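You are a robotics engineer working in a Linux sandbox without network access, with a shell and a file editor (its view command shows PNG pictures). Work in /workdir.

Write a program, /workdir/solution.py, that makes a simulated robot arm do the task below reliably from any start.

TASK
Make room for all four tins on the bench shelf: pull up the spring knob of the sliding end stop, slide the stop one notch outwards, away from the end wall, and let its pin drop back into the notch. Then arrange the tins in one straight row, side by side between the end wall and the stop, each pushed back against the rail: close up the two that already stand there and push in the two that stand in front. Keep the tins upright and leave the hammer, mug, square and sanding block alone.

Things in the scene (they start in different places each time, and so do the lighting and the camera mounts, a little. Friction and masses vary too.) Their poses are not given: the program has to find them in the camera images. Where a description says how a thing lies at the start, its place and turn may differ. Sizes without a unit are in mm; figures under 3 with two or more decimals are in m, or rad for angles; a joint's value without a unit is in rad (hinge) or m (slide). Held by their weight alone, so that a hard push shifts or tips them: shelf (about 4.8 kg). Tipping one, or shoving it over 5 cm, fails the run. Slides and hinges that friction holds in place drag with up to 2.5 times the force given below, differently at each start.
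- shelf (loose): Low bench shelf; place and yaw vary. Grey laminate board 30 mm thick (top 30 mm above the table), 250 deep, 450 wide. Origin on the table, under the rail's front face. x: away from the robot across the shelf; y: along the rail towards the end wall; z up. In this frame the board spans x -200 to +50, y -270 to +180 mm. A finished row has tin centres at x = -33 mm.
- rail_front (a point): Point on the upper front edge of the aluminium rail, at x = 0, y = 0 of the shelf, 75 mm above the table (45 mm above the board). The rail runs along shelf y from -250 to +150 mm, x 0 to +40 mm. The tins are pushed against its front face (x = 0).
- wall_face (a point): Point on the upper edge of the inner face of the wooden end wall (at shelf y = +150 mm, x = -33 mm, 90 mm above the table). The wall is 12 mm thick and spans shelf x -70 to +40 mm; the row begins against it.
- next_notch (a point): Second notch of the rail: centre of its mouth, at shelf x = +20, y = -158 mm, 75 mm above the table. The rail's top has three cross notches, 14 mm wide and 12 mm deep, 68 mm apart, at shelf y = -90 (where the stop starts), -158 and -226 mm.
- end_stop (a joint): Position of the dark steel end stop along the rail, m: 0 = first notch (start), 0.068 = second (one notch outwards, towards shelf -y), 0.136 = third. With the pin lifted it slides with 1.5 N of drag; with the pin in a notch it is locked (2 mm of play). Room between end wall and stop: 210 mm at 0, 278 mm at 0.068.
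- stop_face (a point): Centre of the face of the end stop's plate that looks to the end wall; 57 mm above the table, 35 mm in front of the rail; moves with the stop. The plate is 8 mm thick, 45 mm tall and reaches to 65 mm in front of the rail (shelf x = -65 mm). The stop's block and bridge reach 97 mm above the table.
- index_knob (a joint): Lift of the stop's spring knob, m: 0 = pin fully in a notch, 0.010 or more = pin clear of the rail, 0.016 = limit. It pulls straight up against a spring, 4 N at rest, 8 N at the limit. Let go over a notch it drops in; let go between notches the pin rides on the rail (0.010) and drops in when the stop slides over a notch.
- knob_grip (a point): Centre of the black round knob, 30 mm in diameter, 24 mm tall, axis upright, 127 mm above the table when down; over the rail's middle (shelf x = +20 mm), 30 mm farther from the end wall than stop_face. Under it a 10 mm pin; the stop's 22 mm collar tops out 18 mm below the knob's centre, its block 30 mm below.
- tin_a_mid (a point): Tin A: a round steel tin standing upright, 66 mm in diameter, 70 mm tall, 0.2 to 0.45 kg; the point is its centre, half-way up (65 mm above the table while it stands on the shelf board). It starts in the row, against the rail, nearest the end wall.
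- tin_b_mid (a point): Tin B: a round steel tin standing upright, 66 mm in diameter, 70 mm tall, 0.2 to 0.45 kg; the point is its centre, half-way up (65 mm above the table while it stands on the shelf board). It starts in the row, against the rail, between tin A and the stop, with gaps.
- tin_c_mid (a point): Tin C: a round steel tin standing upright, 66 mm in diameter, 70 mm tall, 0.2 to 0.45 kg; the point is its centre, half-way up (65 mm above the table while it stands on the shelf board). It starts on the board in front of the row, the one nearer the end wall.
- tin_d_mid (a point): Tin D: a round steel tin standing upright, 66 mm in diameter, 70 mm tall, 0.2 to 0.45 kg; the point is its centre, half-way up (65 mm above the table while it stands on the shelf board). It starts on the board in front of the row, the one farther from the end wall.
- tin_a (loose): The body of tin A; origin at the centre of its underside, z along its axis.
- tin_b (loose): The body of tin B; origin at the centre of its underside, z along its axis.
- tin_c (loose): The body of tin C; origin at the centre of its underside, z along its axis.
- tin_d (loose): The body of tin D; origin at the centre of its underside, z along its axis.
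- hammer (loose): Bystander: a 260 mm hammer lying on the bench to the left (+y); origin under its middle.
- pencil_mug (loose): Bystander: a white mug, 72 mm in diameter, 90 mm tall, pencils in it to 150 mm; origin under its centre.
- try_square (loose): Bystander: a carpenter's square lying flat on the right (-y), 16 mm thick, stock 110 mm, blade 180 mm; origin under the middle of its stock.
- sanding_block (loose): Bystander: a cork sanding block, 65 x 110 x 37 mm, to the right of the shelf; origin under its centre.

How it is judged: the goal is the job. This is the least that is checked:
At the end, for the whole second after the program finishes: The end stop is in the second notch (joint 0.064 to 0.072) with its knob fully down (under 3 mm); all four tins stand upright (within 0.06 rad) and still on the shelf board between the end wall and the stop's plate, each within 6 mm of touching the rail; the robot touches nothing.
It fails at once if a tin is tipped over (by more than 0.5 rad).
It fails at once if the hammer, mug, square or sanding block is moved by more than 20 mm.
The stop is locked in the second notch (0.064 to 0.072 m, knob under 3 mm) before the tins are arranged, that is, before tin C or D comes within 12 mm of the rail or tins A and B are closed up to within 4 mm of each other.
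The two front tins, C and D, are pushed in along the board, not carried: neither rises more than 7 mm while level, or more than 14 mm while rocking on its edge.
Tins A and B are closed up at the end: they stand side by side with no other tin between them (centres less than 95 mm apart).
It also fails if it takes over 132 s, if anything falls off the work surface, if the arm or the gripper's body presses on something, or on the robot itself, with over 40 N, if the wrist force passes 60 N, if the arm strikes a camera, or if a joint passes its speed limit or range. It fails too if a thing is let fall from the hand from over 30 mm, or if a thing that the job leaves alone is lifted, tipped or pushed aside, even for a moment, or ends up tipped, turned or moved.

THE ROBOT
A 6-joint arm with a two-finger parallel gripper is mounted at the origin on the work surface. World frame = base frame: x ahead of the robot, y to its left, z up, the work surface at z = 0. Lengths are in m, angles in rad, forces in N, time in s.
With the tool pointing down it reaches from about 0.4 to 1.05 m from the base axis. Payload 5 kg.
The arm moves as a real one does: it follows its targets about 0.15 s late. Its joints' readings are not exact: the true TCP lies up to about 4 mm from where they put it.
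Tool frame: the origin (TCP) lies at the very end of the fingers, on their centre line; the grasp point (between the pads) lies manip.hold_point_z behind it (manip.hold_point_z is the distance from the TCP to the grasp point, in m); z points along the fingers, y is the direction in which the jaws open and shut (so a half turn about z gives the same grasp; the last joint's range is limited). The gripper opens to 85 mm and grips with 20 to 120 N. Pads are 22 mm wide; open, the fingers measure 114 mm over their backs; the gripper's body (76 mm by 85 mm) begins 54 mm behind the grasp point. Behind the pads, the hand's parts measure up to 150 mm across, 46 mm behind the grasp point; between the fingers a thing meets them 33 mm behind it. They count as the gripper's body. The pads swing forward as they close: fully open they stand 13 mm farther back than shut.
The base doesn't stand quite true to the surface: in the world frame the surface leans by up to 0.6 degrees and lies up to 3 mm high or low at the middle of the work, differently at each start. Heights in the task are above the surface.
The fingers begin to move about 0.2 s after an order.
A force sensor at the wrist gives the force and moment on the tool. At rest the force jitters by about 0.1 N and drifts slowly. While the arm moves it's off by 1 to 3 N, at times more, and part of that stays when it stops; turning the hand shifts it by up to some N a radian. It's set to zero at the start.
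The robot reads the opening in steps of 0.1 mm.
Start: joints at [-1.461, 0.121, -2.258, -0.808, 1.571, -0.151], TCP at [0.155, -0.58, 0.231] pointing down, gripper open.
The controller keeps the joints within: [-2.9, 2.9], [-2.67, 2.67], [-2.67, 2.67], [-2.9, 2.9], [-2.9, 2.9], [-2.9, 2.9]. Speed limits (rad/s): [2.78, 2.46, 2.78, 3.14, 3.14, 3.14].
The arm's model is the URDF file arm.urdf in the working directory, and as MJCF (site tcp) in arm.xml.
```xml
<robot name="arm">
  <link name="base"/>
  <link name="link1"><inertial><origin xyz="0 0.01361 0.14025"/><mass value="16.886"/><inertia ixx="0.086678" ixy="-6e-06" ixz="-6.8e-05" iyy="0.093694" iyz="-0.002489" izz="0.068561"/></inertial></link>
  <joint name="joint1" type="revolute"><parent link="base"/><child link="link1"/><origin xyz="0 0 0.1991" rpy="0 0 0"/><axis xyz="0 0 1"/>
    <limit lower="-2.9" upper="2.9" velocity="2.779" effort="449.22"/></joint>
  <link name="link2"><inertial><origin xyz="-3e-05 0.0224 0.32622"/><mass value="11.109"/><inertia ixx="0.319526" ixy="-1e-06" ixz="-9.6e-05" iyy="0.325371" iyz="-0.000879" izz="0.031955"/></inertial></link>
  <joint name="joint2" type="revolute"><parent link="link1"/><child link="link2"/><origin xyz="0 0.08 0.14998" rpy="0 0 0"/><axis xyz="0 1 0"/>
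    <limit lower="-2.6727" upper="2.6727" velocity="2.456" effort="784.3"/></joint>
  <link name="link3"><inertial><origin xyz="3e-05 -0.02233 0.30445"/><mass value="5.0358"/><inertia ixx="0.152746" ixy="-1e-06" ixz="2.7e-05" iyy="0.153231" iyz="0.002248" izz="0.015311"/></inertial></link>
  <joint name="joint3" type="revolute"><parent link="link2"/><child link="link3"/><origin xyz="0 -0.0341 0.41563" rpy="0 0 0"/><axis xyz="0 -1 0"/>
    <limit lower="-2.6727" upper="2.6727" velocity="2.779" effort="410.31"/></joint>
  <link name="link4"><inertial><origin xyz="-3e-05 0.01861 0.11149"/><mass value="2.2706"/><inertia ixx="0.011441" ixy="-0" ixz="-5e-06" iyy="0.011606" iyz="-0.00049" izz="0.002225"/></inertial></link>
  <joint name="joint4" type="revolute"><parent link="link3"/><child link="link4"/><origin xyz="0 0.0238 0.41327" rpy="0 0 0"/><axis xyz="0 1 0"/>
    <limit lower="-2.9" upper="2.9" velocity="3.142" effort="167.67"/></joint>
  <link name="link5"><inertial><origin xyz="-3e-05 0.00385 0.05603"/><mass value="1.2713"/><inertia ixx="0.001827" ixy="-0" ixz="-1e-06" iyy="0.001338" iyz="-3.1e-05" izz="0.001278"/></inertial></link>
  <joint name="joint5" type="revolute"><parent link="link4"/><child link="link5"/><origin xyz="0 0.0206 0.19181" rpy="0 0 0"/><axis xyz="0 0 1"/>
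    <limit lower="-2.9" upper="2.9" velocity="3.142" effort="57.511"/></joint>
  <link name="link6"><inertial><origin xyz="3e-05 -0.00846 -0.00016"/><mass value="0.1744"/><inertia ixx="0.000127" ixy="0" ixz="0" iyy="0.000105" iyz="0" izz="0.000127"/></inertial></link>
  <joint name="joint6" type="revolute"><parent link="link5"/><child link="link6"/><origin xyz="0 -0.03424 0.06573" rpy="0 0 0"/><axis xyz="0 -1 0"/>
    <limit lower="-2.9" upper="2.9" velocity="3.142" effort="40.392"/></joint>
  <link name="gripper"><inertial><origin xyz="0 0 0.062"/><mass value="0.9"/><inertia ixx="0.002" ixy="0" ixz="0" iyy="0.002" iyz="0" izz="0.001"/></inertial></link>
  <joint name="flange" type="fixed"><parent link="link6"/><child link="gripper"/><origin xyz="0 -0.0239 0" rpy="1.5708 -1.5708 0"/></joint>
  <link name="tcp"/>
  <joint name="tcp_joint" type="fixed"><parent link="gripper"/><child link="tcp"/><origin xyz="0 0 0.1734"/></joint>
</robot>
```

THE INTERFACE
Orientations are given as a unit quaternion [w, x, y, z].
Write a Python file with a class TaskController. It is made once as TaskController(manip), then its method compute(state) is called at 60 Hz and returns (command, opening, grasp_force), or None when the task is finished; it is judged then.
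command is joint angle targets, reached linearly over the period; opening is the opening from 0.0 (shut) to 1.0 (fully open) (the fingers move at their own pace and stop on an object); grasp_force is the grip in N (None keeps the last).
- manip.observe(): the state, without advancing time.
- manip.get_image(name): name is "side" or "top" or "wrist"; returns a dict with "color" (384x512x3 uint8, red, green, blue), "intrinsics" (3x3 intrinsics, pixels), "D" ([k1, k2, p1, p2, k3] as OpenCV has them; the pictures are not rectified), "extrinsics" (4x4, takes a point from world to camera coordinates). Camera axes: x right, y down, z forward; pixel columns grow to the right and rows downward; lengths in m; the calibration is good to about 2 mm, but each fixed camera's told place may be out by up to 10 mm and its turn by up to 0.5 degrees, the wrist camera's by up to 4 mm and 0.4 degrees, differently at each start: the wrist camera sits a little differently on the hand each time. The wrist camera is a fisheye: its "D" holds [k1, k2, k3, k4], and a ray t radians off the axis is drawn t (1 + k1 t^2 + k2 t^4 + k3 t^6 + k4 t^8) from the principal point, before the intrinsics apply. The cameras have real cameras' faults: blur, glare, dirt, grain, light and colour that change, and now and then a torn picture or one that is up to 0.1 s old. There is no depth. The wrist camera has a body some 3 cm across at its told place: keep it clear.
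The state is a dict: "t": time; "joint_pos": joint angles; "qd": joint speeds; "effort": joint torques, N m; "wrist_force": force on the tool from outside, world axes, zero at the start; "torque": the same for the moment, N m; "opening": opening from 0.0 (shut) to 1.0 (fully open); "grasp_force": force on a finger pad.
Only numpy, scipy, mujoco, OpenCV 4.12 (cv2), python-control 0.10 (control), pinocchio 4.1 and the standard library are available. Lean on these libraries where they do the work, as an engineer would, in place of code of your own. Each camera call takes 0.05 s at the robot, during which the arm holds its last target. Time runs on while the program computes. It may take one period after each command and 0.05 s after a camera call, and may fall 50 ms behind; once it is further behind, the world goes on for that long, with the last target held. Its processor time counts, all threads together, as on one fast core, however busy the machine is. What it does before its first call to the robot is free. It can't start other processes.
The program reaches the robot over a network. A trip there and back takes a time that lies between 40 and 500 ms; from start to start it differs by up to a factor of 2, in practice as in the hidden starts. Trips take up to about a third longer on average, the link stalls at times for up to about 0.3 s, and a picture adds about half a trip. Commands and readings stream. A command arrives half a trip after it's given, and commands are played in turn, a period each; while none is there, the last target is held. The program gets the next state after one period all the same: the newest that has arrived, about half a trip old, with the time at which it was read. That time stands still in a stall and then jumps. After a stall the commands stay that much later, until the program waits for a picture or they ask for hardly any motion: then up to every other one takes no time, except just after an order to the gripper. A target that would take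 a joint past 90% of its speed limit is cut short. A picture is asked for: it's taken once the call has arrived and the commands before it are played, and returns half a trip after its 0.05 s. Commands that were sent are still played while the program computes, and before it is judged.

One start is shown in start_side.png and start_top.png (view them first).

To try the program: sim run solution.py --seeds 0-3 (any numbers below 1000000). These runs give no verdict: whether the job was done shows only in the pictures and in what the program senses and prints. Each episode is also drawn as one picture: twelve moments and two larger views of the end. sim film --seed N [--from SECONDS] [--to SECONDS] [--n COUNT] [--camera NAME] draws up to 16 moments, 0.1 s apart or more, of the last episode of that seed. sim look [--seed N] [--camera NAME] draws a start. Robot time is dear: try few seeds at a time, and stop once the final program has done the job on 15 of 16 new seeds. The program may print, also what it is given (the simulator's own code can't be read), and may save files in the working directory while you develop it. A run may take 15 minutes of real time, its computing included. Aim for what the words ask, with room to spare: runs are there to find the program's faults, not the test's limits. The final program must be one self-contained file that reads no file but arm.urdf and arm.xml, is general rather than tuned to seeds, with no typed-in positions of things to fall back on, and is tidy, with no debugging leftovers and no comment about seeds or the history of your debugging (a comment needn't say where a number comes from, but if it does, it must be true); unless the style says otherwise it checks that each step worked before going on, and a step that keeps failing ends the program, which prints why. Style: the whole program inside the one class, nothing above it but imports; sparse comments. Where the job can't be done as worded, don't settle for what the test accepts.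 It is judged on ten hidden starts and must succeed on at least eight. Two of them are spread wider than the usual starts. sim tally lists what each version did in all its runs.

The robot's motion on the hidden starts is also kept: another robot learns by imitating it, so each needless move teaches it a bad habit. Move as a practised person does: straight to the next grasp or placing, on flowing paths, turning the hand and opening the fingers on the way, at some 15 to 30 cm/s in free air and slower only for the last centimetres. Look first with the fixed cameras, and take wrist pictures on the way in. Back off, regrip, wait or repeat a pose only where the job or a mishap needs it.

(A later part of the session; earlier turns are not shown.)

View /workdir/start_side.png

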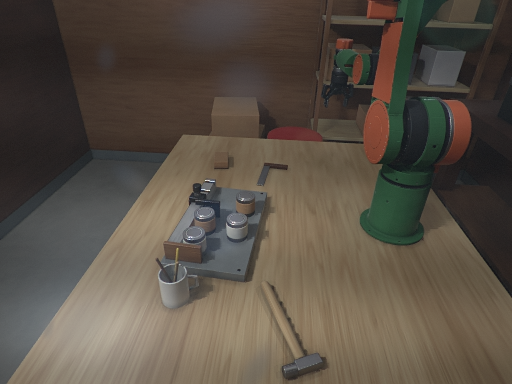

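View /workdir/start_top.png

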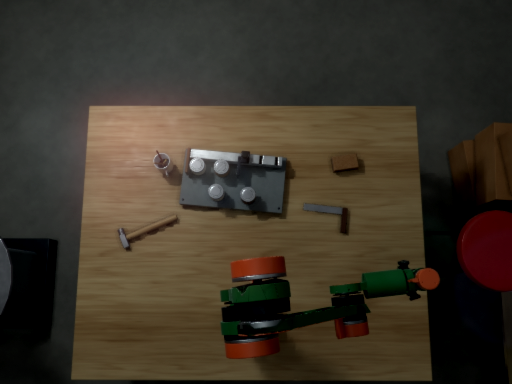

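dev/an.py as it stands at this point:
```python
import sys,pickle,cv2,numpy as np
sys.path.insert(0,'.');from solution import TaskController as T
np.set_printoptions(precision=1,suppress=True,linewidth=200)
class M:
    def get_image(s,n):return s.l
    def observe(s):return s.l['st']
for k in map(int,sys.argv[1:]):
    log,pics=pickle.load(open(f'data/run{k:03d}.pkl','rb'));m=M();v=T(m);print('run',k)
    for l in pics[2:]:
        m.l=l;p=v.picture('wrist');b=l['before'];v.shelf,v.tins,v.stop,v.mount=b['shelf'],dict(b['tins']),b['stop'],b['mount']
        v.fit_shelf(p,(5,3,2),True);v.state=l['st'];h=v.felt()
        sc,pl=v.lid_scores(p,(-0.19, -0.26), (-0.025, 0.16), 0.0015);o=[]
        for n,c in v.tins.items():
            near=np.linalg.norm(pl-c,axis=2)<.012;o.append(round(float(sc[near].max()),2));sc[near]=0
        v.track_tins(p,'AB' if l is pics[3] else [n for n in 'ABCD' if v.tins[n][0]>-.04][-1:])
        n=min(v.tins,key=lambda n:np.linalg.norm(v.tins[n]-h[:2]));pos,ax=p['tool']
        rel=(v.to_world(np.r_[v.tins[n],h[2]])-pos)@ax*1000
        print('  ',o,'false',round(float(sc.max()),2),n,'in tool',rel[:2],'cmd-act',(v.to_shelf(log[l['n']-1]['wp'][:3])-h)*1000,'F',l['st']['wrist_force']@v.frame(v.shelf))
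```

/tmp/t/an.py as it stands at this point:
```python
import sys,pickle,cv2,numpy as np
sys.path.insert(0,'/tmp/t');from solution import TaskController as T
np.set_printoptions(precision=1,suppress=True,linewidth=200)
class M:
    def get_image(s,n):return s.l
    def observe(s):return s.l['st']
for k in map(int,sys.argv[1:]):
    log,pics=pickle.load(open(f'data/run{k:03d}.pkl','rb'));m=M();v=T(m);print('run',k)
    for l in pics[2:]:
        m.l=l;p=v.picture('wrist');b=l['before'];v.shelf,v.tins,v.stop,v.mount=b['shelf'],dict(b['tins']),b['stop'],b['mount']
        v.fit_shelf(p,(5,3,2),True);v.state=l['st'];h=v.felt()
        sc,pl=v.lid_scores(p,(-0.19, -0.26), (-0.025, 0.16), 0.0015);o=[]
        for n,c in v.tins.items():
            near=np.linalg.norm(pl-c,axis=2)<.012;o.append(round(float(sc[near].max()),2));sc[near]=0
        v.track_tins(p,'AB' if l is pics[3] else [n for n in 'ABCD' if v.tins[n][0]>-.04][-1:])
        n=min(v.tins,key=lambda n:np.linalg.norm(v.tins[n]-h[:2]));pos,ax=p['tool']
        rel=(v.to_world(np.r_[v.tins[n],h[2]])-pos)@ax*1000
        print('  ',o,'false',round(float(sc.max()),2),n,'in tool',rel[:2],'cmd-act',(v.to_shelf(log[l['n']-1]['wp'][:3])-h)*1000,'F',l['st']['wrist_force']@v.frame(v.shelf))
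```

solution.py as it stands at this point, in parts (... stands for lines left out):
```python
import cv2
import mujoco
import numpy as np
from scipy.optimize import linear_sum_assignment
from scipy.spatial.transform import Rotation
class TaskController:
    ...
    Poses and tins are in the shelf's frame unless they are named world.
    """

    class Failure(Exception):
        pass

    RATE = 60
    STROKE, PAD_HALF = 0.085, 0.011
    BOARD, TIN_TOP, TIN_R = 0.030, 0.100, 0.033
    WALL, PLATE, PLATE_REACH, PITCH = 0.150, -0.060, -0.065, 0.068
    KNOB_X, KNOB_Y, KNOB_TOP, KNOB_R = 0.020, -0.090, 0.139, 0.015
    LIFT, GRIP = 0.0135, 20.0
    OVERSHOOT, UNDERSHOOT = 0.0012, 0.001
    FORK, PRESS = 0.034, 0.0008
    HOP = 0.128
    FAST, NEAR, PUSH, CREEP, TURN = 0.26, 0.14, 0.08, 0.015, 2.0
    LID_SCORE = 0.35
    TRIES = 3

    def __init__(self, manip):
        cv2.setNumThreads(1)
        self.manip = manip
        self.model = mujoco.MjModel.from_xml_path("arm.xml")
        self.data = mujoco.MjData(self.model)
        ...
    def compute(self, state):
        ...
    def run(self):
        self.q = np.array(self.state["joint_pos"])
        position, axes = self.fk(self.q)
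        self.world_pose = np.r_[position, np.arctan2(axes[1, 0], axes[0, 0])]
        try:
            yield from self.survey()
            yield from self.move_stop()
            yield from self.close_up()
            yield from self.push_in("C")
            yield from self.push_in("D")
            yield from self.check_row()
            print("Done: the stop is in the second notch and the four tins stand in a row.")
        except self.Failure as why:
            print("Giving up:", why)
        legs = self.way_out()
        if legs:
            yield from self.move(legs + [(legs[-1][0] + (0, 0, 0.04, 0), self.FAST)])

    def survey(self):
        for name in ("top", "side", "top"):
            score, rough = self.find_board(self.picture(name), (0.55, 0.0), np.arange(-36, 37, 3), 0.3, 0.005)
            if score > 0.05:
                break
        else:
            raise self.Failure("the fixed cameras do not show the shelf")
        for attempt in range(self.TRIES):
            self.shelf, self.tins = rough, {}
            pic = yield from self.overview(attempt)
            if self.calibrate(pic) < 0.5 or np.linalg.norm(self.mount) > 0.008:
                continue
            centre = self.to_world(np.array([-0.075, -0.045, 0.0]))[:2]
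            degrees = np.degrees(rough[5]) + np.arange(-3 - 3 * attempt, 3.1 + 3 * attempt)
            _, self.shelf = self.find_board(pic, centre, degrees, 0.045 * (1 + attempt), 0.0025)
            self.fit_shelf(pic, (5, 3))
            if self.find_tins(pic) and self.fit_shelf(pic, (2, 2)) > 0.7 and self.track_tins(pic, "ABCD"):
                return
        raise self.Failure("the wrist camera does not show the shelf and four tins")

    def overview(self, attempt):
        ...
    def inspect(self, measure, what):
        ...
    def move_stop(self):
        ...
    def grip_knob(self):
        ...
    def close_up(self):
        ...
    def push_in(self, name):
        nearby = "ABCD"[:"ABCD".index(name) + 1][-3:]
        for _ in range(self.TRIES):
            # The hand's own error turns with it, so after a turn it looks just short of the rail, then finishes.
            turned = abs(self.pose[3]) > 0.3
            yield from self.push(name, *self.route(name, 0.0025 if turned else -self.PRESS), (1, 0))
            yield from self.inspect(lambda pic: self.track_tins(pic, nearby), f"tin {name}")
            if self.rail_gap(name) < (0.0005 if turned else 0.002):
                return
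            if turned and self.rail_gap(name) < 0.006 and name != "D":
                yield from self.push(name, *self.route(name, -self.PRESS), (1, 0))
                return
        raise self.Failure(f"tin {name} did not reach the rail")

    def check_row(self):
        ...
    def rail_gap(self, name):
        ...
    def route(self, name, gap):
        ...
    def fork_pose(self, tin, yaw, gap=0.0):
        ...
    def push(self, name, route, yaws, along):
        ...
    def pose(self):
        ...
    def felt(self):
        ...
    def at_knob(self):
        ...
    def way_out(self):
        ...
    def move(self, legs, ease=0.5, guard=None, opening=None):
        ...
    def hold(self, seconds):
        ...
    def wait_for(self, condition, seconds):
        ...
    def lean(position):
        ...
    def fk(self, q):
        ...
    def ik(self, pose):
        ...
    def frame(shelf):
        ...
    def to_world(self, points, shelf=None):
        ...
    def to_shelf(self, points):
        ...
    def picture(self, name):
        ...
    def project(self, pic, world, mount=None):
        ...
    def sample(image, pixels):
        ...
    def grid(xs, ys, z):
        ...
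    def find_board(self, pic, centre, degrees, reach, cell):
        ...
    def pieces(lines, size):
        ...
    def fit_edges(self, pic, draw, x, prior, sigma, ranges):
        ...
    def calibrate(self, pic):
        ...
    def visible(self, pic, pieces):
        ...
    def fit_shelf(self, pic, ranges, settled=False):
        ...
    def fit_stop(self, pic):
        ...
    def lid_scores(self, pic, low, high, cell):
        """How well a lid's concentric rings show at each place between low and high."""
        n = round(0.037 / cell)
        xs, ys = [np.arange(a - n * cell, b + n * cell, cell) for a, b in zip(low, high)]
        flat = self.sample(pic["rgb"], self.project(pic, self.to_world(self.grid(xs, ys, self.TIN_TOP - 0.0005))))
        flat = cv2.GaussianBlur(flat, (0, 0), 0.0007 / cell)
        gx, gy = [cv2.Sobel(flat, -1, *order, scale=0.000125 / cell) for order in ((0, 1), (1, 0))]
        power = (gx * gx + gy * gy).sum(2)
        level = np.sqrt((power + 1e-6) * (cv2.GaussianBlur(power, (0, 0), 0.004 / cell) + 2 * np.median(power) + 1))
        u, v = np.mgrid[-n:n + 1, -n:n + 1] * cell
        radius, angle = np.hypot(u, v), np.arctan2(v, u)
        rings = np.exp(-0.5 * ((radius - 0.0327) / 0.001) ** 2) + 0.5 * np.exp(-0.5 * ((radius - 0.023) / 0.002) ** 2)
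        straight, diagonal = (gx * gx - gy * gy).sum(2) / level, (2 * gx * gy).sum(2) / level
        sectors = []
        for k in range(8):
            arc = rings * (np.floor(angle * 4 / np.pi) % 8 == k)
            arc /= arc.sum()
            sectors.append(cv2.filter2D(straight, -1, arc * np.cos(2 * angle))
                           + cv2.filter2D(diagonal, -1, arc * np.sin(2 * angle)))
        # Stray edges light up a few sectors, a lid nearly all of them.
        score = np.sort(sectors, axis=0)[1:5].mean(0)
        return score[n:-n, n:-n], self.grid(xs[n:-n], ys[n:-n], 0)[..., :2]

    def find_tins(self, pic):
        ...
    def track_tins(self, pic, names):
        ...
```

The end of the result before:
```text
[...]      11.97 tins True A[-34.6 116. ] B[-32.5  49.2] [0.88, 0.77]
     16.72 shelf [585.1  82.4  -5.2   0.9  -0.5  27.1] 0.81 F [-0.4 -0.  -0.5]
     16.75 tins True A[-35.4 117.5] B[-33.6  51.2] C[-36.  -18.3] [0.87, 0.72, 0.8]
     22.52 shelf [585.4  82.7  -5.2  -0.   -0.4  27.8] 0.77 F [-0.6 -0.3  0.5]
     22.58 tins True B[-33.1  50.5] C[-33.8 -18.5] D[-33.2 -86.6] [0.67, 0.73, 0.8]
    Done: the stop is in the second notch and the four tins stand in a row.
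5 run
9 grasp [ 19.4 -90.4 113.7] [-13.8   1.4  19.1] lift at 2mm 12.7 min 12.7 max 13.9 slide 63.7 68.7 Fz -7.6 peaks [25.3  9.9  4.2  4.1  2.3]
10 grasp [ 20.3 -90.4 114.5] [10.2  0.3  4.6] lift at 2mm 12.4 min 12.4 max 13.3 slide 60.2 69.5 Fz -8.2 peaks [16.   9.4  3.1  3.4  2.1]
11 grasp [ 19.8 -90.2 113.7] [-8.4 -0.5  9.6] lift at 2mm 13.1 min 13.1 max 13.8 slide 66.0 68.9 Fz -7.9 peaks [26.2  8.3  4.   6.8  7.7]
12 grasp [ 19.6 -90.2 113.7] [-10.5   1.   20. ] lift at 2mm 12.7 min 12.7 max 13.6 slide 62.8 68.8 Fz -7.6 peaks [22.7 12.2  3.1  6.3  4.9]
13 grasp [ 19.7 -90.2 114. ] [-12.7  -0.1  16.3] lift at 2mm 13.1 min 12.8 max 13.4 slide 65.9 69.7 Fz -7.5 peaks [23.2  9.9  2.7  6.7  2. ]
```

```bash
cd /workdir; sim film --seed 49 --from 13 --to 22.5 --n 16 --camera wrist; python - <<'E'
import sys,pickle,cv2,numpy as np
sys.path.insert(0,'.');from solution import TaskController as T
class M:
    def get_image(s,n):return s.l
    def observe(s):return s.l['st']
o=[]
for k,i in ((9,1),(9,4),(13,5),(8,5)):
    log,pics=pickle.load(open(f'data/run{k:03d}.pkl','rb'));m=M();v=T(m);l=pics[i]
    m.l=l;p=v.picture('wrist');b=pics[max(i,2)]['before'];v.shelf,v.tins,v.stop,v.mount=b['shelf'],dict(b['tins']),b['stop']*(i>1),b['mount']
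    fe=v.fit_edges;res=[]
    def f(pic,draw,*a):
        x,sh=fe(pic,draw,*a);res.append(draw(x));return x,sh
    v.fit_edges=f;print(v.fit_shelf(p,(5,3,2),i>1))
    im=cv2.resize(l['color'][20:260,100:410,::-1],None,fx=3,fy=3,interpolation=cv2.INTER_CUBIC)
    for u in res[0][:,2]:cv2.circle(im,tuple(((u-(100,20)+.5)*3).astype(int)),2,(0,255,0),-1)
    o.append(im)
cv2.imwrite('/tmp/z.png',cv2.vconcat([cv2.hconcat(o[:2]),cv2.hconcat(o[2:])]))
E
```

View /tmp/z.png

View /workdir/pics/part_2_49.png

```text
picture: /workdir/pics/part_2_49.png
0.7704918032786885
0.8809523809523809
0.7692307692307693
0.8372093023255814
```

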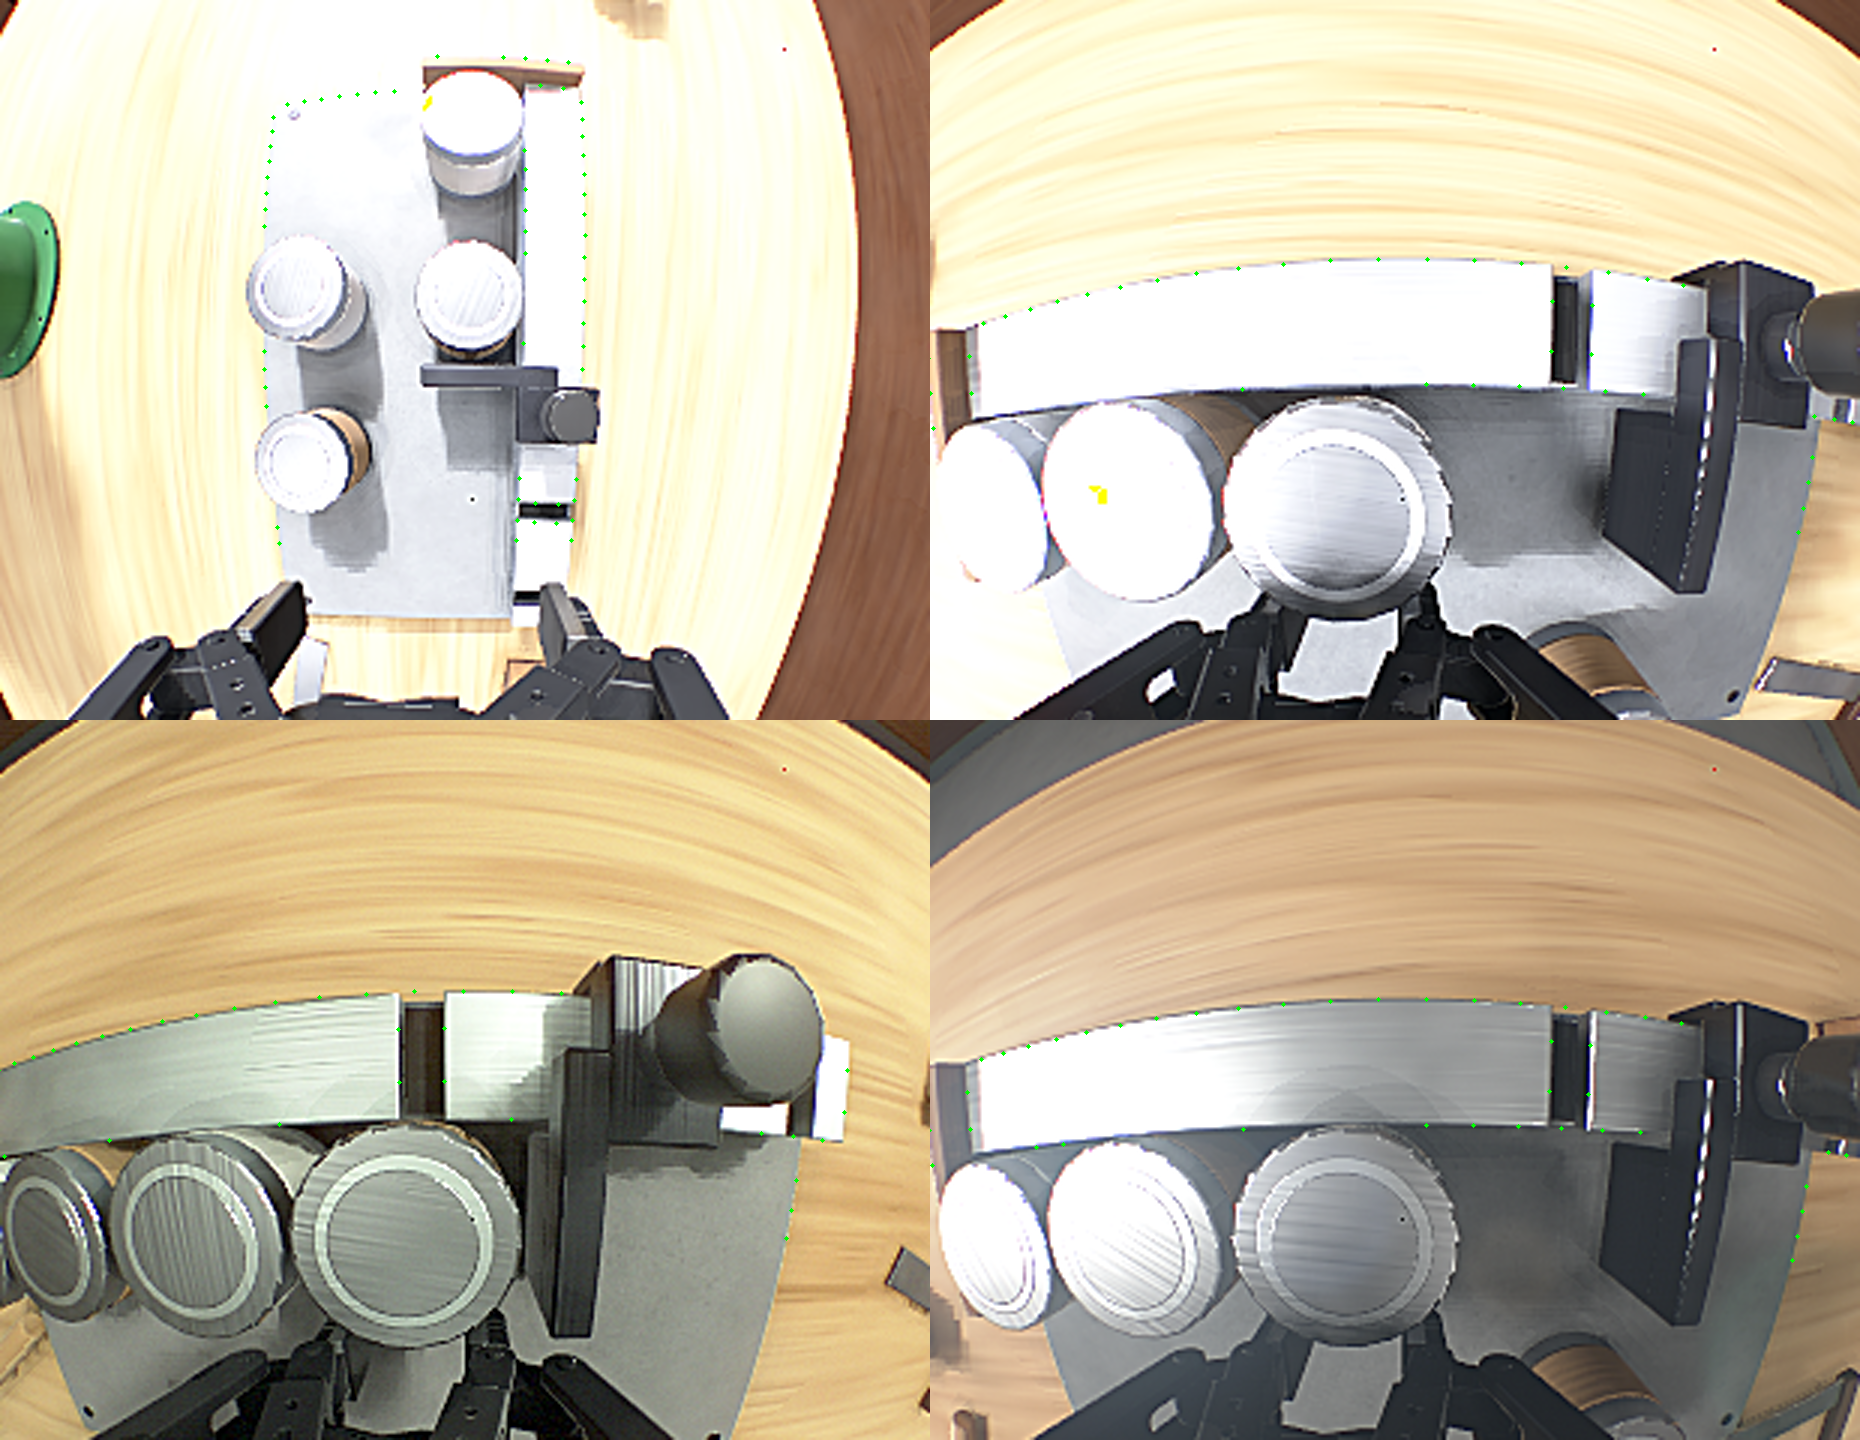

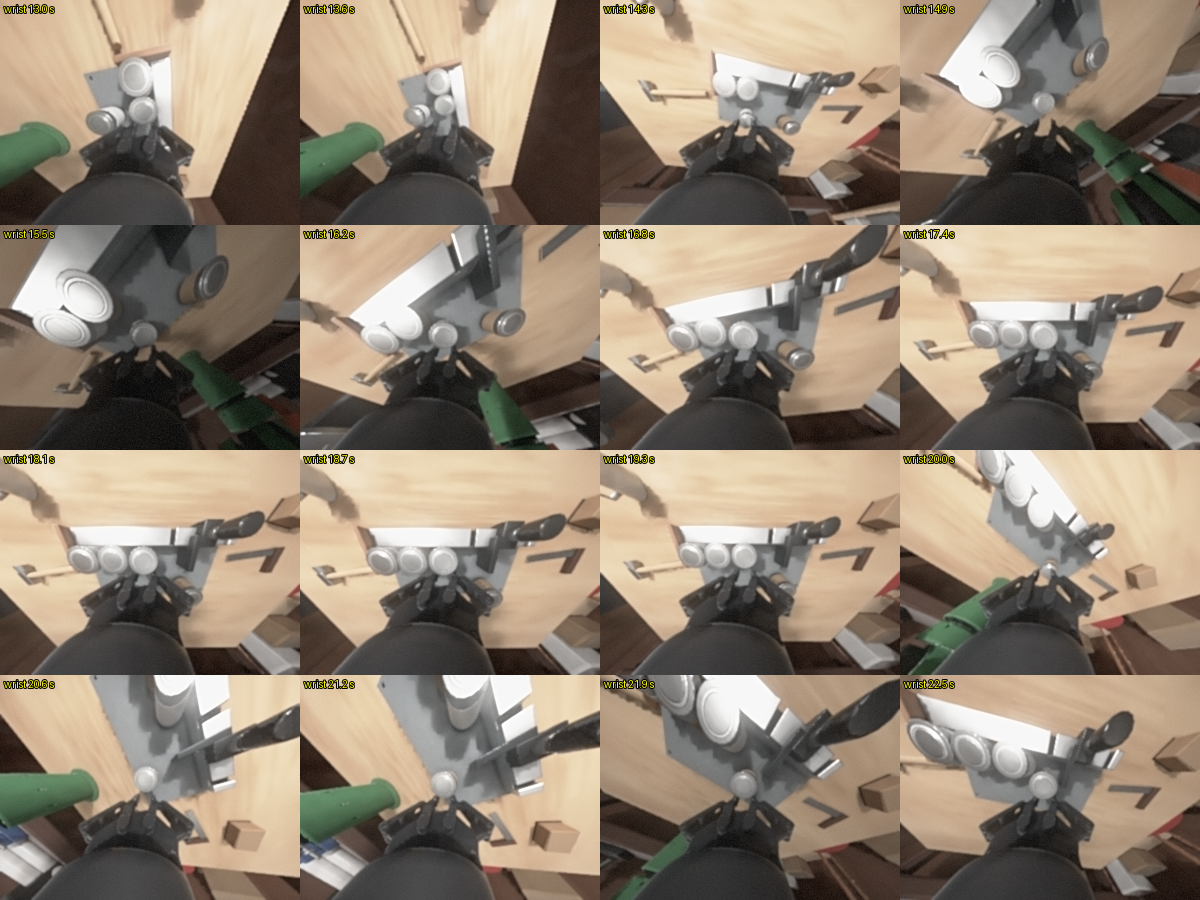

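```bash
cd /workdir; python - <<'E'
s=open('solution.py').read()
s=s.replace('''nearby = "ABCD"[:"ABCD".index(name) + 1][-3:]''','''nearby = "ABCD"[:"ABCD".index(name) + 1][-2:]''')
open('solution.py','w').write(s)
E
cat > dev/stress.py <<'E'
import sys,pickle,cv2,numpy as np
sys.path.insert(0,'.');from solution import TaskController as T
np.set_printoptions(precision=1,suppress=True,linewidth=200);rng=np.random.default_rng(0)
class M:
    def get_image(s,n):return s.l
    def observe(s):return s.l['st']
def dirt(c):
    y,x=np.mgrid[:384,:512];u=rng.uniform((180,60),(300,200));a=.75*np.exp(-((x-u[0])**2+(y-u[1])**2)/2/35**2)[...,None]
    return (1-a)*c+a*60
D={'none':lambda c:c,'gain1.3':lambda c:c*1.3,'gain1.7':lambda c:c*1.7,'dark':lambda c:c*.35+rng.normal(0,5,c.shape),'blur':lambda c:cv2.GaussianBlur(c,(0,0),1.4),'noise':lambda c:c+rng.normal(0,12,c.shape),'dirt':dirt,'haze':lambda c:c*.4+130}
def survey(l,f,off):
    m=M();v=T(m);m.l=dict(l,color=f(l['color'].astype('f4')).clip(0,255).astype('u1'));pic=v.picture('wrist');v.shelf=rough=l['before']['shelf']+off
    if v.calibrate(pic)<.5:return 'cal'
    _,v.shelf=v.find_board(pic,v.to_world(np.array([-.075,-.045,0]))[:2],np.degrees(rough[5])+np.arange(-3,3.1),.045,.0025)
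    v.fit_shelf(pic,(5,3))
    if not v.find_tins(pic):return 'find'
    q=v.fit_shelf(pic,(2,2))
    if q<=float(sys.argv[1]):return 'shelf%.2f'%q
    if not v.track_tins(pic,'ABCD'):return 'track'
    return v.to_world(np.array([.02,-.09,.127])),np.array(list(v.tins.values()))
L=[pickle.load(open(f'data/run{k:03d}.pkl','rb'))[1][1] for k in (0,1,3,5,6,7,9,10,11,12,13)]
ref=[survey(l,D['none'],0) for l in L]
for n,f in D.items():
    o=[]
    for l,r in zip(L,ref):
        x=survey(l,f,np.r_[rng.uniform(-.02,.02,2),0,0,0,0])
        o.append(x if isinstance(x,str) else '%.1f/%.1f'%(abs(x[0]-r[0])[0]*1e3,abs(x[1]-r[1]).max()*1e3))
    print(n,*o)
E
cat > dev/kin.py <<'E'
import sys,numpy as np,io,contextlib
sys.path.insert(0,'.');from solution import TaskController as T
rng=np.random.default_rng(1);lim=np.array([2.78,2.46,2.78,3.14,3.14,3.14])
class F(T):
    def survey(s):
        s.shelf=s.S;s.tins=s.T0;yield from s.overview(0)
    def picture(s,n):pass
    def inspect(s,m,w):
        if 'stop' in w:s.stop=.068
        return;yield
    def route(s,n,g):
        r,y=super().route(n,g)
        s.room.append(min(min(np.linalg.norm(r-c,axis=1).min()-.066 for o,c in s.tins.items() if o!=n),np.linalg.norm(r-(-.065,-.128),axis=1).min()-.033));return r,y
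R=[]
for i in range(120):
    v=F(None);v.room=[];v.S=np.array([rng.uniform(.53,.76),rng.uniform(-.14,.22),0,0,0,rng.uniform(-.2,.2)])
    yc=rng.uniform(-.04,.09);v.T0=dict(A=np.array([-.035,.11]),B=np.array([-.035,rng.uniform(-.025,.03)]),C=np.array([rng.uniform(-.16,-.125),yc]),D=np.array([rng.uniform(-.16,-.125),rng.uniform(-.19,min(-.07,yc-.085))]))
    q=np.array([-1.461,.121,-2.258,-.808,1.571,-.151]);Q=[q];op=1;out=io.StringIO()
    with contextlib.redirect_stdout(out):
        while (r:=v.compute(dict(joint_pos=q,wrist_force=np.zeros(3),grasp_force=20*(op==0),opening=max(op,.35)))) is not None:q,op,_=r;Q.append(q)
    Q=np.array(Q);R.append(((abs(np.diff(Q,axis=0))*60/lim).max(),abs(Q[:,2]).max(),abs(Q[:,5]).max(),min(v.room,default=9),len(Q)/60))
    if 'Done' not in out.getvalue():print(v.S,out.getvalue())
R=np.array(R);print('speed,q3,q6,room,time max',R.max(0).round(4),'min',R.min(0).round(4), 'room<0:',(R[:,3]<0).sum())
E
python dev/stress.py 0.7 & python dev/kin.py; wait
```

```text
none 0.0/0.0 0.0/0.1 0.0/0.0 0.0/0.0 0.0/0.0 0.0/0.0 0.0/0.0 0.0/0.1 0.0/0.3 0.0/0.1 0.0/0.0
gain1.3 0.1/2.5 0.0/0.5 0.0/3.4 0.0/1.7 0.1/0.2 0.4/5.1 find find 0.3/1.6 0.1/0.5 0.1/0.4
gain1.7 find find find find 0.4/1.1 find find find 0.1/7.7 find 0.0/1.2
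dark 0.1/0.3 0.1/0.2 0.0/0.4 0.0/0.3 0.1/0.8 find shelf0.67 0.0/0.4 0.1/0.7 0.1/0.4 0.1/0.2
blur 0.6/1.2 0.2/4.4 0.2/6.0 0.1/2.3 0.1/5.9 track shelf0.51 0.5/3.4 0.2/4.9 0.3/4.2 0.3/3.6
noise 0.0/0.2 0.0/0.2 0.0/2.8 0.0/0.2 0.0/0.4 0.0/0.2 0.1/0.8 0.0/0.3 0.1/0.6 0.1/0.2 0.0/0.2
dirt 0.0/0.5 0.0/0.1 0.0/0.5 0.0/0.2 0.0/0.2 0.0/0.3 0.1/0.4 0.0/0.3 0.0/0.7 0.0/0.1 0.1/0.1
haze 0.1/0.1 0.0/0.1 0.1/0.1 0.0/0.1 0.0/0.1 0.0/0.0 shelf0.70 0.0/0.1 0.1/0.3 0.0/0.1 0.0/0.1
speed,q3,q6,room,time max [7.63500e-01 2.63290e+00 2.48870e+00 1.50000e-03 2.20333e+01] min [5.2540e-01 2.3814e+00 1.4597e+00 1.5000e-03 1.8500e+01] room<0: 0
```

```bash
cd /workdir; try(){ mkdir -p /tmp/t$1; sed -e "$2" solution.py > /tmp/t$1/solution.py; sed "s#sys.path.insert(0,'.')#sys.path.insert(0,'/tmp/t$1')#" dev/stress.py > /tmp/t$1/st.py; (echo "== $2"; python -B /tmp/t$1/st.py 0.6 | grep -e gain -e blur -e dark -e noise) > /tmp/t$1/out; }
try 1 's/LID_SCORE = 0.35/LID_SCORE = 0.25/' & try 2 's/LID_SCORE = 0.35/LID_SCORE = 0.3/;s/axis=0)\[1:5\]/axis=0)[1:7]/' & try 3 's/LID_SCORE = 0.35/LID_SCORE = 0.25/;s/0.004 \/ cell) + 2 \*/0.0025 \/ cell) + 2 */' & try 4 's/LID_SCORE = 0.35/LID_SCORE = 0.25/;s/+ 0.5 \* np.exp(-0.5 \* ((radius - 0.023)/+ 0.25 * np.exp(-0.5 * ((radius - 0.023)/' & wait; cat /tmp/t[1-4]/out
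```

```text
== s/LID_SCORE = 0.35/LID_SCORE = 0.25/
gain1.3 0.1/2.5 0.0/0.5 0.0/3.4 0.0/1.7 0.1/0.2 0.4/5.1 shelf0.30 find 0.3/1.6 0.1/0.5 0.1/0.4
gain1.7 0.2/166.3 find track shelf0.51 0.4/1.1 find find find 0.1/7.7 0.3/8.3 0.0/1.2
dark 0.1/0.3 0.1/0.2 0.0/0.4 0.0/0.3 0.1/0.8 0.1/0.5 0.5/1.2 0.0/0.4 0.1/0.7 0.1/0.4 0.1/0.2
blur 0.6/1.2 0.2/4.4 0.2/6.0 0.1/2.3 0.1/5.9 0.1/3.9 shelf0.51 0.5/3.4 0.2/4.9 0.3/4.2 0.3/3.6
noise 0.0/0.2 0.0/0.2 0.0/2.8 0.0/0.2 0.0/0.4 0.0/0.2 0.1/0.8 0.0/0.3 0.1/0.6 0.1/0.2 0.0/0.2
== s/LID_SCORE = 0.35/LID_SCORE = 0.3/;s/axis=0)\[1:5\]/axis=0)[1:7]/
gain1.3 0.1/2.2 0.0/0.6 0.1/0.9 0.0/1.0 0.1/0.1 0.4/4.4 shelf0.29 0.0/99.6 0.3/2.2 0.1/0.5 0.1/0.6
gain1.7 find find 0.4/1.4 shelf0.51 0.4/0.9 find find find 0.1/2.5 0.3/5.2 0.0/1.1
dark 0.1/0.6 0.1/0.1 0.0/0.4 0.0/0.3 0.1/0.7 0.1/2.1 0.5/1.2 0.1/0.2 0.1/1.9 0.1/0.4 0.1/0.2
blur 0.6/1.5 0.2/4.3 0.2/6.4 0.1/2.3 0.1/1.5 0.1/7.9 shelf0.51 0.4/2.5 0.2/4.3 0.2/1.9 0.3/5.8
noise 0.0/0.1 0.0/0.1 0.0/0.3 0.0/0.2 0.0/0.3 0.0/0.2 0.1/1.8 0.0/0.3 0.1/1.9 0.1/0.3 0.0/0.1
== s/LID_SCORE = 0.35/LID_SCORE = 0.25/;s/0.004 \/ cell) + 2 \*/0.0025 \/ cell) + 2 */
gain1.3 find 0.0/0.5 0.0/3.6 0.0/1.9 0.1/0.2 0.4/5.4 shelf0.27 0.0/99.1 0.3/1.9 0.1/0.6 0.1/0.3
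gain1.7 0.2/166.2 find track shelf0.51 0.4/2.1 find find find 0.2/3.4 0.3/8.8 0.0/1.2
dark 0.1/0.2 0.1/0.3 0.0/0.5 0.0/0.3 0.1/0.7 0.1/0.2 0.5/1.2 0.0/0.3 0.1/0.4 0.1/0.5 0.1/0.2
blur 0.6/4.4 0.2/5.7 0.2/6.0 0.1/2.5 0.1/6.1 0.1/4.2 shelf0.53 0.5/4.0 0.2/5.6 0.3/4.3 0.3/4.5
noise 0.0/0.2 0.0/0.2 0.0/3.1 0.0/0.2 0.0/0.3 0.0/0.3 0.1/0.8 0.0/0.2 0.1/0.3 0.1/0.4 0.0/0.2
== s/LID_SCORE = 0.35/LID_SCORE = 0.25/;s/+ 0.5 \* np.exp(-0.5 \* ((radius - 0.023)/+ 0.25 * np.exp(-0.5 * ((radius - 0.023)/
gain1.3 0.1/1.9 0.0/0.7 0.1/1.4 0.0/1.7 0.1/0.1 0.4/4.9 shelf0.30 find 0.3/1.9 0.1/0.5 0.1/0.3
gain1.7 0.1/166.5 find track shelf0.48 0.4/1.1 find find find 0.1/2.7 0.3/4.5 0.0/0.9
dark 0.1/0.2 0.1/0.3 0.0/1.9 0.0/0.2 0.1/0.6 0.1/0.7 0.5/1.2 0.0/0.3 0.1/0.3 0.1/0.4 0.1/0.3
blur 0.7/1.6 0.3/4.8 0.2/5.7 0.1/2.0 0.1/1.5 0.1/2.0 shelf0.52 0.5/2.5 0.3/5.6 0.3/4.3 0.3/3.7
noise 0.0/0.2 0.0/0.2 0.0/0.3 0.0/0.2 0.0/0.1 0.0/0.2 0.1/0.8 0.0/0.3 0.1/0.3 0.1/0.4 0.0/0.2
```

```bash
cd /workdir; python - <<'E'
s=open('solution.py').read()
s=s.replace("+ 0.5 * np.exp(-0.5 * ((radius - 0.023)","+ 0.3 * np.exp(-0.5 * ((radius - 0.023)").replace("self.fit_shelf(pic, (2, 2)) > 0.7","self.fit_shelf(pic, (2, 2)) > 0.6")
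s=s.replace('''            print("Done: the stop is in the second notch and the four tins stand in a row.")
''','''            gaps = ", ".join(f"{name} {1000 * self.rail_gap(name):.1f}" for name in self.tins)
            print(f"Done: stop locked at {1000 * self.stop:.1f} mm; gaps to the rail last seen (mm): {gaps}")
''')
s=s.replace('''    RATE = 60
    STROKE, PAD_HALF = 0.085, 0.011
    BOARD, TIN_TOP, TIN_R = 0.030, 0.100, 0.033
    WALL, PLATE, PLATE_REACH, PITCH = 0.150, -0.060, -0.065, 0.068
    KNOB_X, KNOB_Y, KNOB_TOP, KNOB_R = 0.020, -0.090, 0.139, 0.015
    LIFT, GRIP = 0.0135, 20.0
    OVERSHOOT, UNDERSHOOT = 0.0012, 0.001
    FORK, PRESS = 0.034, 0.0008
    HOP = 0.128
    FAST, NEAR, PUSH, CREEP, TURN = 0.26, 0.14, 0.08, 0.015, 2.0
''','''    RATE = 60
    STROKE, PAD_HALF, GRIP = 0.085, 0.011, 20.0
    BOARD, TIN_TOP, TIN_R = 0.030, 0.100, 0.033
    WALL, PLATE, PLATE_REACH, PITCH = 0.150, -0.060, -0.065, 0.068
    KNOB_X, KNOB_Y, KNOB_TOP, KNOB_R, LIFT = 0.020, -0.090, 0.139, 0.015, 0.0135
    OVERSHOOT, UNDERSHOOT = 0.0012, 0.001  # allowances for the arm, reaching the knob and sliding it
    FORK, PRESS, HOP = 0.034, 0.0008, 0.128  # opening to push with, overtravel at the rail, height over tins
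    FAST, NEAR, PUSH, CREEP, TURN = 0.26, 0.14, 0.08, 0.015, 2.0  # m/s, the last rad/s
''')
s=s.replace('''            if turned and self.rail_gap(name) < 0.006 and name != "D":
''','''            if turned and self.rail_gap(name) < 0.006 and name == "C":
                # The picture of D will show how this ended.
''')
open('solution.py','w').write(s)
E
python dev/an.py 9 10 12 | cut -c1-50; sed -n 1,300p solution.py; awk 'length>120' solution.py
```

```text
run 9
   [0.49, 0.68, 1.05, 1.16] false 0.71 B in tool [
   [0.87, 0.85, 0.13, 0.08] false 0.35 B in tool [
   [0.34, 0.62, 0.69, 0.16] false 0.27 C in tool [
   [0.28, 0.58, 0.68, 0.7] false 0.32 D in tool [3
run 10
   [0.38, 0.81, 0.79, 1.0] false 0.92 B in tool [1
   [0.72, 0.73, 0.02, 0.08] false 0.34 B in tool [
   [0.87, 0.81, 0.77, 0.21] false 0.36 C in tool [
   [0.79, 0.63, 0.8, 0.72] false 0.37 D in tool [3
run 12
   [0.49, 1.15, 1.02, 1.15] false 0.98 B in tool [
   [0.91, 0.92, 0.96, -0.06] false 0.54 B in tool 
   [0.96, 0.91, 1.07, 0.59] false 0.46 C in tool [
   [0.82, 0.68, 0.96, 1.13] false 0.46 D in tool [
import cv2
import mujoco
import numpy as np
from scipy.optimize import linear_sum_assignment
from scipy.spatial.transform import Rotation


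class TaskController:
    """Moves the end stop one notch, then pushes the tins home with the half-open fingers as a fork.

    A hand pose is [x, y, z, yaw] of the TCP; yaw is the way the wrist camera's side faces.
    Poses and tins are in the shelf's frame unless they are named world.
    """

    class Failure(Exception):
        pass

    RATE = 60
    STROKE, PAD_HALF, GRIP = 0.085, 0.011, 20.0
    BOARD, TIN_TOP, TIN_R = 0.030, 0.100, 0.033
    WALL, PLATE, PLATE_REACH, PITCH = 0.150, -0.060, -0.065, 0.068
    KNOB_X, KNOB_Y, KNOB_TOP, KNOB_R, LIFT = 0.020, -0.090, 0.139, 0.015, 0.0135
    OVERSHOOT, UNDERSHOOT = 0.0012, 0.001  # allowances for the arm, reaching the knob and sliding it
    FORK, PRESS, HOP = 0.034, 0.0008, 0.128  # opening to push with, overtravel at the rail, height over tins
    FAST, NEAR, PUSH, CREEP, TURN = 0.26, 0.14, 0.08, 0.015, 2.0  # m/s, the last rad/s
    LID_SCORE = 0.35
    TRIES = 3

    def __init__(self, manip):
        cv2.setNumThreads(1)
        self.manip = manip
        self.model = mujoco.MjModel.from_xml_path("arm.xml")
        self.data = mujoco.MjData(self.model)
        self.opening = self.STROKE
        self.mount = np.zeros(3)
        self.shelf = np.zeros(6)
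        self.stop = self.lift = 0.0
        self.tins = {}
        self.state = self.q = self.world_pose = None
        self.script = self.run()

    def compute(self, state):
        self.state = state
        q = next(self.script, None)
        return None if q is None else (q, self.opening / self.STROKE, self.GRIP)

    # The job

    def run(self):
        self.q = np.array(self.state["joint_pos"])
        position, axes = self.fk(self.q)
        self.world_pose = np.r_[position, np.arctan2(axes[1, 0], axes[0, 0])]
        try:
            yield from self.survey()
            yield from self.move_stop()
            yield from self.close_up()
            yield from self.push_in("C")
            yield from self.push_in("D")
            yield from self.check_row()
            gaps = ", ".join(f"{name} {1000 * self.rail_gap(name):.1f}" for name in self.tins)
            print(f"Done: stop locked at {1000 * self.stop:.1f} mm; gaps to the rail last seen (mm): {gaps}")
        except self.Failure as why:
            print("Giving up:", why)
        legs = self.way_out()
        if legs:
            yield from self.move(legs + [(legs[-1][0] + (0, 0, 0.04, 0), self.FAST)])

    def survey(self):
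        for name in ("top", "side", "top"):
            score, rough = self.find_board(self.picture(name), (0.55, 0.0), np.arange(-36, 37, 3), 0.3, 0.005)
            if score > 0.05:
                break
        else:
            raise self.Failure("the fixed cameras do not show the shelf")
        for attempt in range(self.TRIES):
            self.shelf, self.tins = rough, {}
            pic = yield from self.overview(attempt)
            if self.calibrate(pic) < 0.5 or np.linalg.norm(self.mount) > 0.008:
                continue
            centre = self.to_world(np.array([-0.075, -0.045, 0.0]))[:2]
            degrees = np.degrees(rough[5]) + np.arange(-3 - 3 * attempt, 3.1 + 3 * attempt)
            _, self.shelf = self.find_board(pic, centre, degrees, 0.045 * (1 + attempt), 0.0025)
            self.fit_shelf(pic, (5, 3))
            if self.find_tins(pic) and self.fit_shelf(pic, (2, 2)) > 0.6 and self.track_tins(pic, "ABCD"):
                return
        raise self.Failure("the wrist camera does not show the shelf and four tins")

    def overview(self, attempt):
        pose = np.array([-0.055, -0.16 + 0.025 * attempt, 0.21, np.pi / 2])
        legs = self.way_out()
        yield from self.move(legs + [(pose, self.FAST)], ease=0.5 if legs else 0.7)
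        yield from self.hold(0.2)
        return self.picture("wrist")

    def inspect(self, measure, what):
        """Refits the shelf and applies measure(pic): from where the hand is, failing that from above."""
        for attempt in range(-2, self.TRIES):
            pic = self.picture("wrist") if attempt < 0 else (yield from self.overview(attempt))
            before = self.shelf
            if self.fit_shelf(pic, (5, 3, 2), settled=True) > 0.6:
                if measure(pic) or (attempt >= 0 and self.find_tins(pic) and measure(pic)):
                    return
            self.shelf = before
        raise self.Failure(f"cannot make out {what}")

    def move_stop(self):
        for _ in range(self.TRIES):
            if (yield from self.grip_knob()):
                # Friction in the joints leaves the hand off its target, so work from where it really is.
                up = np.r_[self.felt() + (0, 0, self.LIFT - self.lift), np.pi / 2]
                way = np.sign(self.PITCH - self.stop)
                over = up - (0, self.PITCH - self.stop + way * self.UNDERSHOOT, 0, 0)
                yield from self.move([(up, 0.04), (over, self.PUSH)], ease=0.25, guard=(1, (0, -way, 0), 15))
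                self.stop += up[1] - self.pose[1]
            self.opening = 0.05
            yield from self.hold(0.4)
            yield from self.inspect(self.fit_stop, "the end stop")
            if abs(self.stop - self.PITCH) < 0.004 and self.lift == 0:
                return
        raise self.Failure("the end stop did not lock in the second notch")

    def grip_knob(self):
        grasp = np.array([self.KNOB_X, self.KNOB_Y - self.stop, self.KNOB_TOP - 0.027 + self.lift, np.pi / 2])
        legs = [(grasp, 0.05)]
        if not self.at_knob():
            grasp[0] -= self.OVERSHOOT
            legs = [(grasp + (0, -0.01, 0.045, 0), self.FAST), (grasp + (0, 0, 0.006, 0), self.NEAR)] + legs
        self.opening = 0.05
        yield from self.move(legs, ease=0.4)
        # Closing gently keeps the first pad to touch from knocking the shelf.
        for self.opening in np.linspace(0.036, 0.026, 20):
            yield self.q
        self.opening = 0.0
        yield from self.wait_for(lambda: self.state["grasp_force"] > 0.8 * self.GRIP, 2.0)
        return abs(self.state["opening"] * self.STROKE - 2 * self.KNOB_R) < 0.004

    def close_up(self):
        """Pushes B, and A with it, to the wall. B runs just clear of the rail, where a pad would wedge it."""
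        touching = self.WALL - 3 * self.TIN_R
        for attempt in range(self.TRIES):
            start, end = self.tins["B"], touching + 0.001 * (attempt - 0.5)
            ys = np.linspace(min(start[1], end - 0.006), end, 25)
            gaps = np.interp(ys, [ys[0], end - 0.004, end], [max(self.rail_gap("B"), 0.0025), 0.0025, 0.001])
            yield from self.push("B", np.c_[-self.TIN_R - gaps, ys], np.full(25, np.radians(80)), (0, 1))
            self.tins["A"][1] = max(self.tins["A"][1], self.tins["B"][1] + 2 * self.TIN_R)
            yield from self.inspect(lambda pic: self.track_tins(pic, "AB"), "tins A and B")
            if self.tins["B"][1] > touching - 0.003:
                return
        raise self.Failure("tins A and B did not close up")

    def push_in(self, name):
        nearby = "ABCD"[:"ABCD".index(name) + 1][-2:]
        for _ in range(self.TRIES):
            # The hand's own error turns with it, so after a turn it looks just short of the rail, then finishes.
            turned = abs(self.pose[3]) > 0.3
            yield from self.push(name, *self.route(name, 0.0025 if turned else -self.PRESS), (1, 0))
            yield from self.inspect(lambda pic: self.track_tins(pic, nearby), f"tin {name}")
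            if self.rail_gap(name) < (0.0005 if turned else 0.002):
                return
            if turned and self.rail_gap(name) < 0.006 and name == "C":
                # The picture of D will show how this ended.
                yield from self.push(name, *self.route(name, -self.PRESS), (1, 0))
                return
        raise self.Failure(f"tin {name} did not reach the rail")

    def check_row(self):
        for name in "DCBA":
            if self.rail_gap(name) > 0.0035:
                yield from self.push_in(name)
        if max(map(self.rail_gap, self.tins)) > 0.0035:
            raise self.Failure("a tin keeps coming away from the rail")

    def rail_gap(self, name):
        return -self.tins[name][0] - self.TIN_R

    # Pushing

    def route(self, name, gap):
        """The straightest curve to the tin's place that clears its neighbours and ends square to the rail."""
        start = self.tins[name]
        goal = np.array([-self.TIN_R - gap, start[1]])
        if self.rail_gap(name) < 0.025:
            return np.linspace(start, goal, 25), np.zeros(25)
        edge = self.tins[chr(ord(name) - 1)][1] - self.TIN_R if name != "A" else self.WALL
        goal[1] = max(edge - self.TIN_R - 0.0015, self.PLATE - self.stop + self.TIN_R + 0.004)
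        obstacles = [(c, 2 * self.TIN_R) for other, c in self.tins.items() if other != name]
        obstacles.append(((self.PLATE_REACH, self.PLATE - self.stop), self.TIN_R + 0.004))
        u = np.linspace(0, 1, 25)[:, None]
        best = (-np.inf,)
        for share in np.linspace(0.55, 0.05, 11):
            corner = np.array([start[0] + share * (goal[0] - start[0]), goal[1]])
            curve = (1 - u) ** 2 * start + 2 * u * (1 - u) * corner + u ** 2 * goal
            heading = (1 - u) * (corner - start) + u * (goal - corner)
            room = min(np.linalg.norm(curve - c, axis=1).min() - r for c, r in obstacles)
            if room > best[0]:
                best = (room, curve, np.arctan2(heading[:, 1], heading[:, 0]))
            if room > 0.0015:
                break
        return best[1:]

    def fork_pose(self, tin, yaw, gap=0.0):
        """The hand pose at which both fingers are `gap` behind a tin."""
        ahead = np.array([np.cos(yaw), np.sin(yaw), 0.0])
        nest = np.sqrt(self.TIN_R ** 2 - (self.FORK / 2) ** 2) + self.PAD_HALF + gap
        rim = tip = np.r_[tin, self.TIN_TOP] - nest * ahead
        for _ in range(3):
            lean = self.lean(self.to_world(tip))
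            depth = max(0.035 - 0.04 * np.linalg.norm(lean), 0.018)
            tip = rim + depth * Rotation.from_rotvec(lean).apply([0, 0, -1]) @ self.frame(self.shelf)
        return np.r_[tip, yaw]

    def push(self, name, route, yaws, along):
        behind = self.fork_pose(route[0], yaws[0], 0.012)
        legs = []
        if np.linalg.norm((behind - self.pose) * (1, 1, 1, 0.03)) > 0.018:
            legs = self.way_out() + [(np.r_[behind[:2], self.HOP, behind[3]], self.FAST),
                                     (behind + (0, 0, 0.004, 0), self.NEAR),
                                     (self.fork_pose(route[0], yaws[0], 0.003), self.PUSH / 2)]
        guard = (len(legs), np.r_[along, 0], 12)
        for centre, yaw, left in zip(route, yaws, (route[-1] - route) @ along):
            # Ending on a slight rise keeps the settling arm from wedging the tin down against the rail.
            rise = np.interp(left, (0, 0.012), (0.002, 0))
            legs.append((self.fork_pose(centre, yaw) + (0, 0, rise, 0), self.PUSH if left > 0.004 else self.CREEP))
        yield from self.move(legs, ease=0.5 if guard[0] else 0.2, guard=guard, opening=self.FORK)
        yield from self.hold(0.15)
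        reached = np.argmin([np.linalg.norm(pose - self.pose) for pose, _ in legs[guard[0]:]])
        self.tins[name] = route[reached]

    # Motion

    @property
    def pose(self):
        return np.r_[self.to_shelf(self.world_pose[:3]), self.world_pose[3] - self.shelf[5]]

    def felt(self):
        return self.to_shelf(self.fk(self.state["joint_pos"])[0])

    def at_knob(self):
        return np.linalg.norm(self.pose[:3] - (self.KNOB_X, self.KNOB_Y - self.stop, self.KNOB_TOP - 0.02)) < 0.025

    def way_out(self):
        """Legs that free the fingers: sideways off the knob, or back and up from a tin."""
        pose = self.pose
        if self.at_knob():
            return [(np.r_[pose[0], pose[1] + 0.04, self.HOP, pose[3]], self.FAST * 0.7)]
        if pose[2] > self.HOP:
            return []
        back = pose + (-0.008 * np.cos(pose[3]), -0.008 * np.sin(pose[3]), 0.004, 0)
        return [(back, self.NEAR), (np.r_[back[:2], self.HOP, back[3]], self.FAST)]

    def move(self, legs, ease=0.5, guard=None, opening=None):
        """Flows through (pose, speed) legs and sets the opening after the first. With guard = (leg,
        direction, newtons) it stops if, from that leg on, the hand presses that hard that way."""
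        poses, times = [self.world_pose], [0.0]
        for pose, speed in legs:
            pose = np.r_[self.to_world(pose[:3]), pose[3] + self.shelf[5]]
            step = pose - poses[-1]
            times.append(times[-1] + max(np.linalg.norm(step[:3]) / speed, abs(step[3]) / self.TURN, 1e-4))
            poses.append(pose)
        window = np.hanning(round(ease * self.RATE) + 2)[1:-1]
        ticks = np.arange(2 - len(window), times[-1] * self.RATE + len(window)) / self.RATE
        path = [np.convolve(np.interp(ticks, times, column), window / window.sum(), "valid")
                for column in np.transpose(poses)]
        for k, pose in enumerate(np.transpose(path)):
            now = k / self.RATE - ease / 2
            if guard and now > times[guard[0]]:
                if -self.state["wrist_force"] @ self.frame(self.shelf) @ guard[1] > guard[2]:
                    yield from self.move([(np.r_[self.felt(), self.pose[3]], self.FAST)], ease=0.15)
                    return
            if opening and now > times[1]:
                self.opening = opening
            self.q, self.world_pose = self.ik(pose), pose
            yield self.q

    def hold(self, seconds):
        yield from self.wait_for(lambda: False, seconds)

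    def wait_for(self, condition, seconds):
        for _ in range(round(seconds * self.RATE)):
            if condition():
                return
            yield self.q

    @staticmethod
    def lean(position):
        """Near the base the elbow folds to its limit; the fingers then point inwards to reach closer."""
        radius = np.hypot(*position[:2])
        angle = 0.005 * np.logaddexp(0, (0.478 - radius) / 0.005) / 0.27
        return angle * np.array([-position[1], position[0], 0]) / radius

    def fk(self, q):
        self.data.qpos[:] = q
        mujoco.mj_kinematics(self.model, self.data)
        site = self.data.site("tcp")
        return site.xpos.copy(), site.xmat.reshape(3, 3).copy()

    def ik(self, pose):
        target = Rotation.from_rotvec(self.lean(pose)) * Rotation.from_euler("xz", [np.pi, pose[3]])
        q, jacobian = self.q, np.zeros((6, 6))
        for _ in range(20):
```

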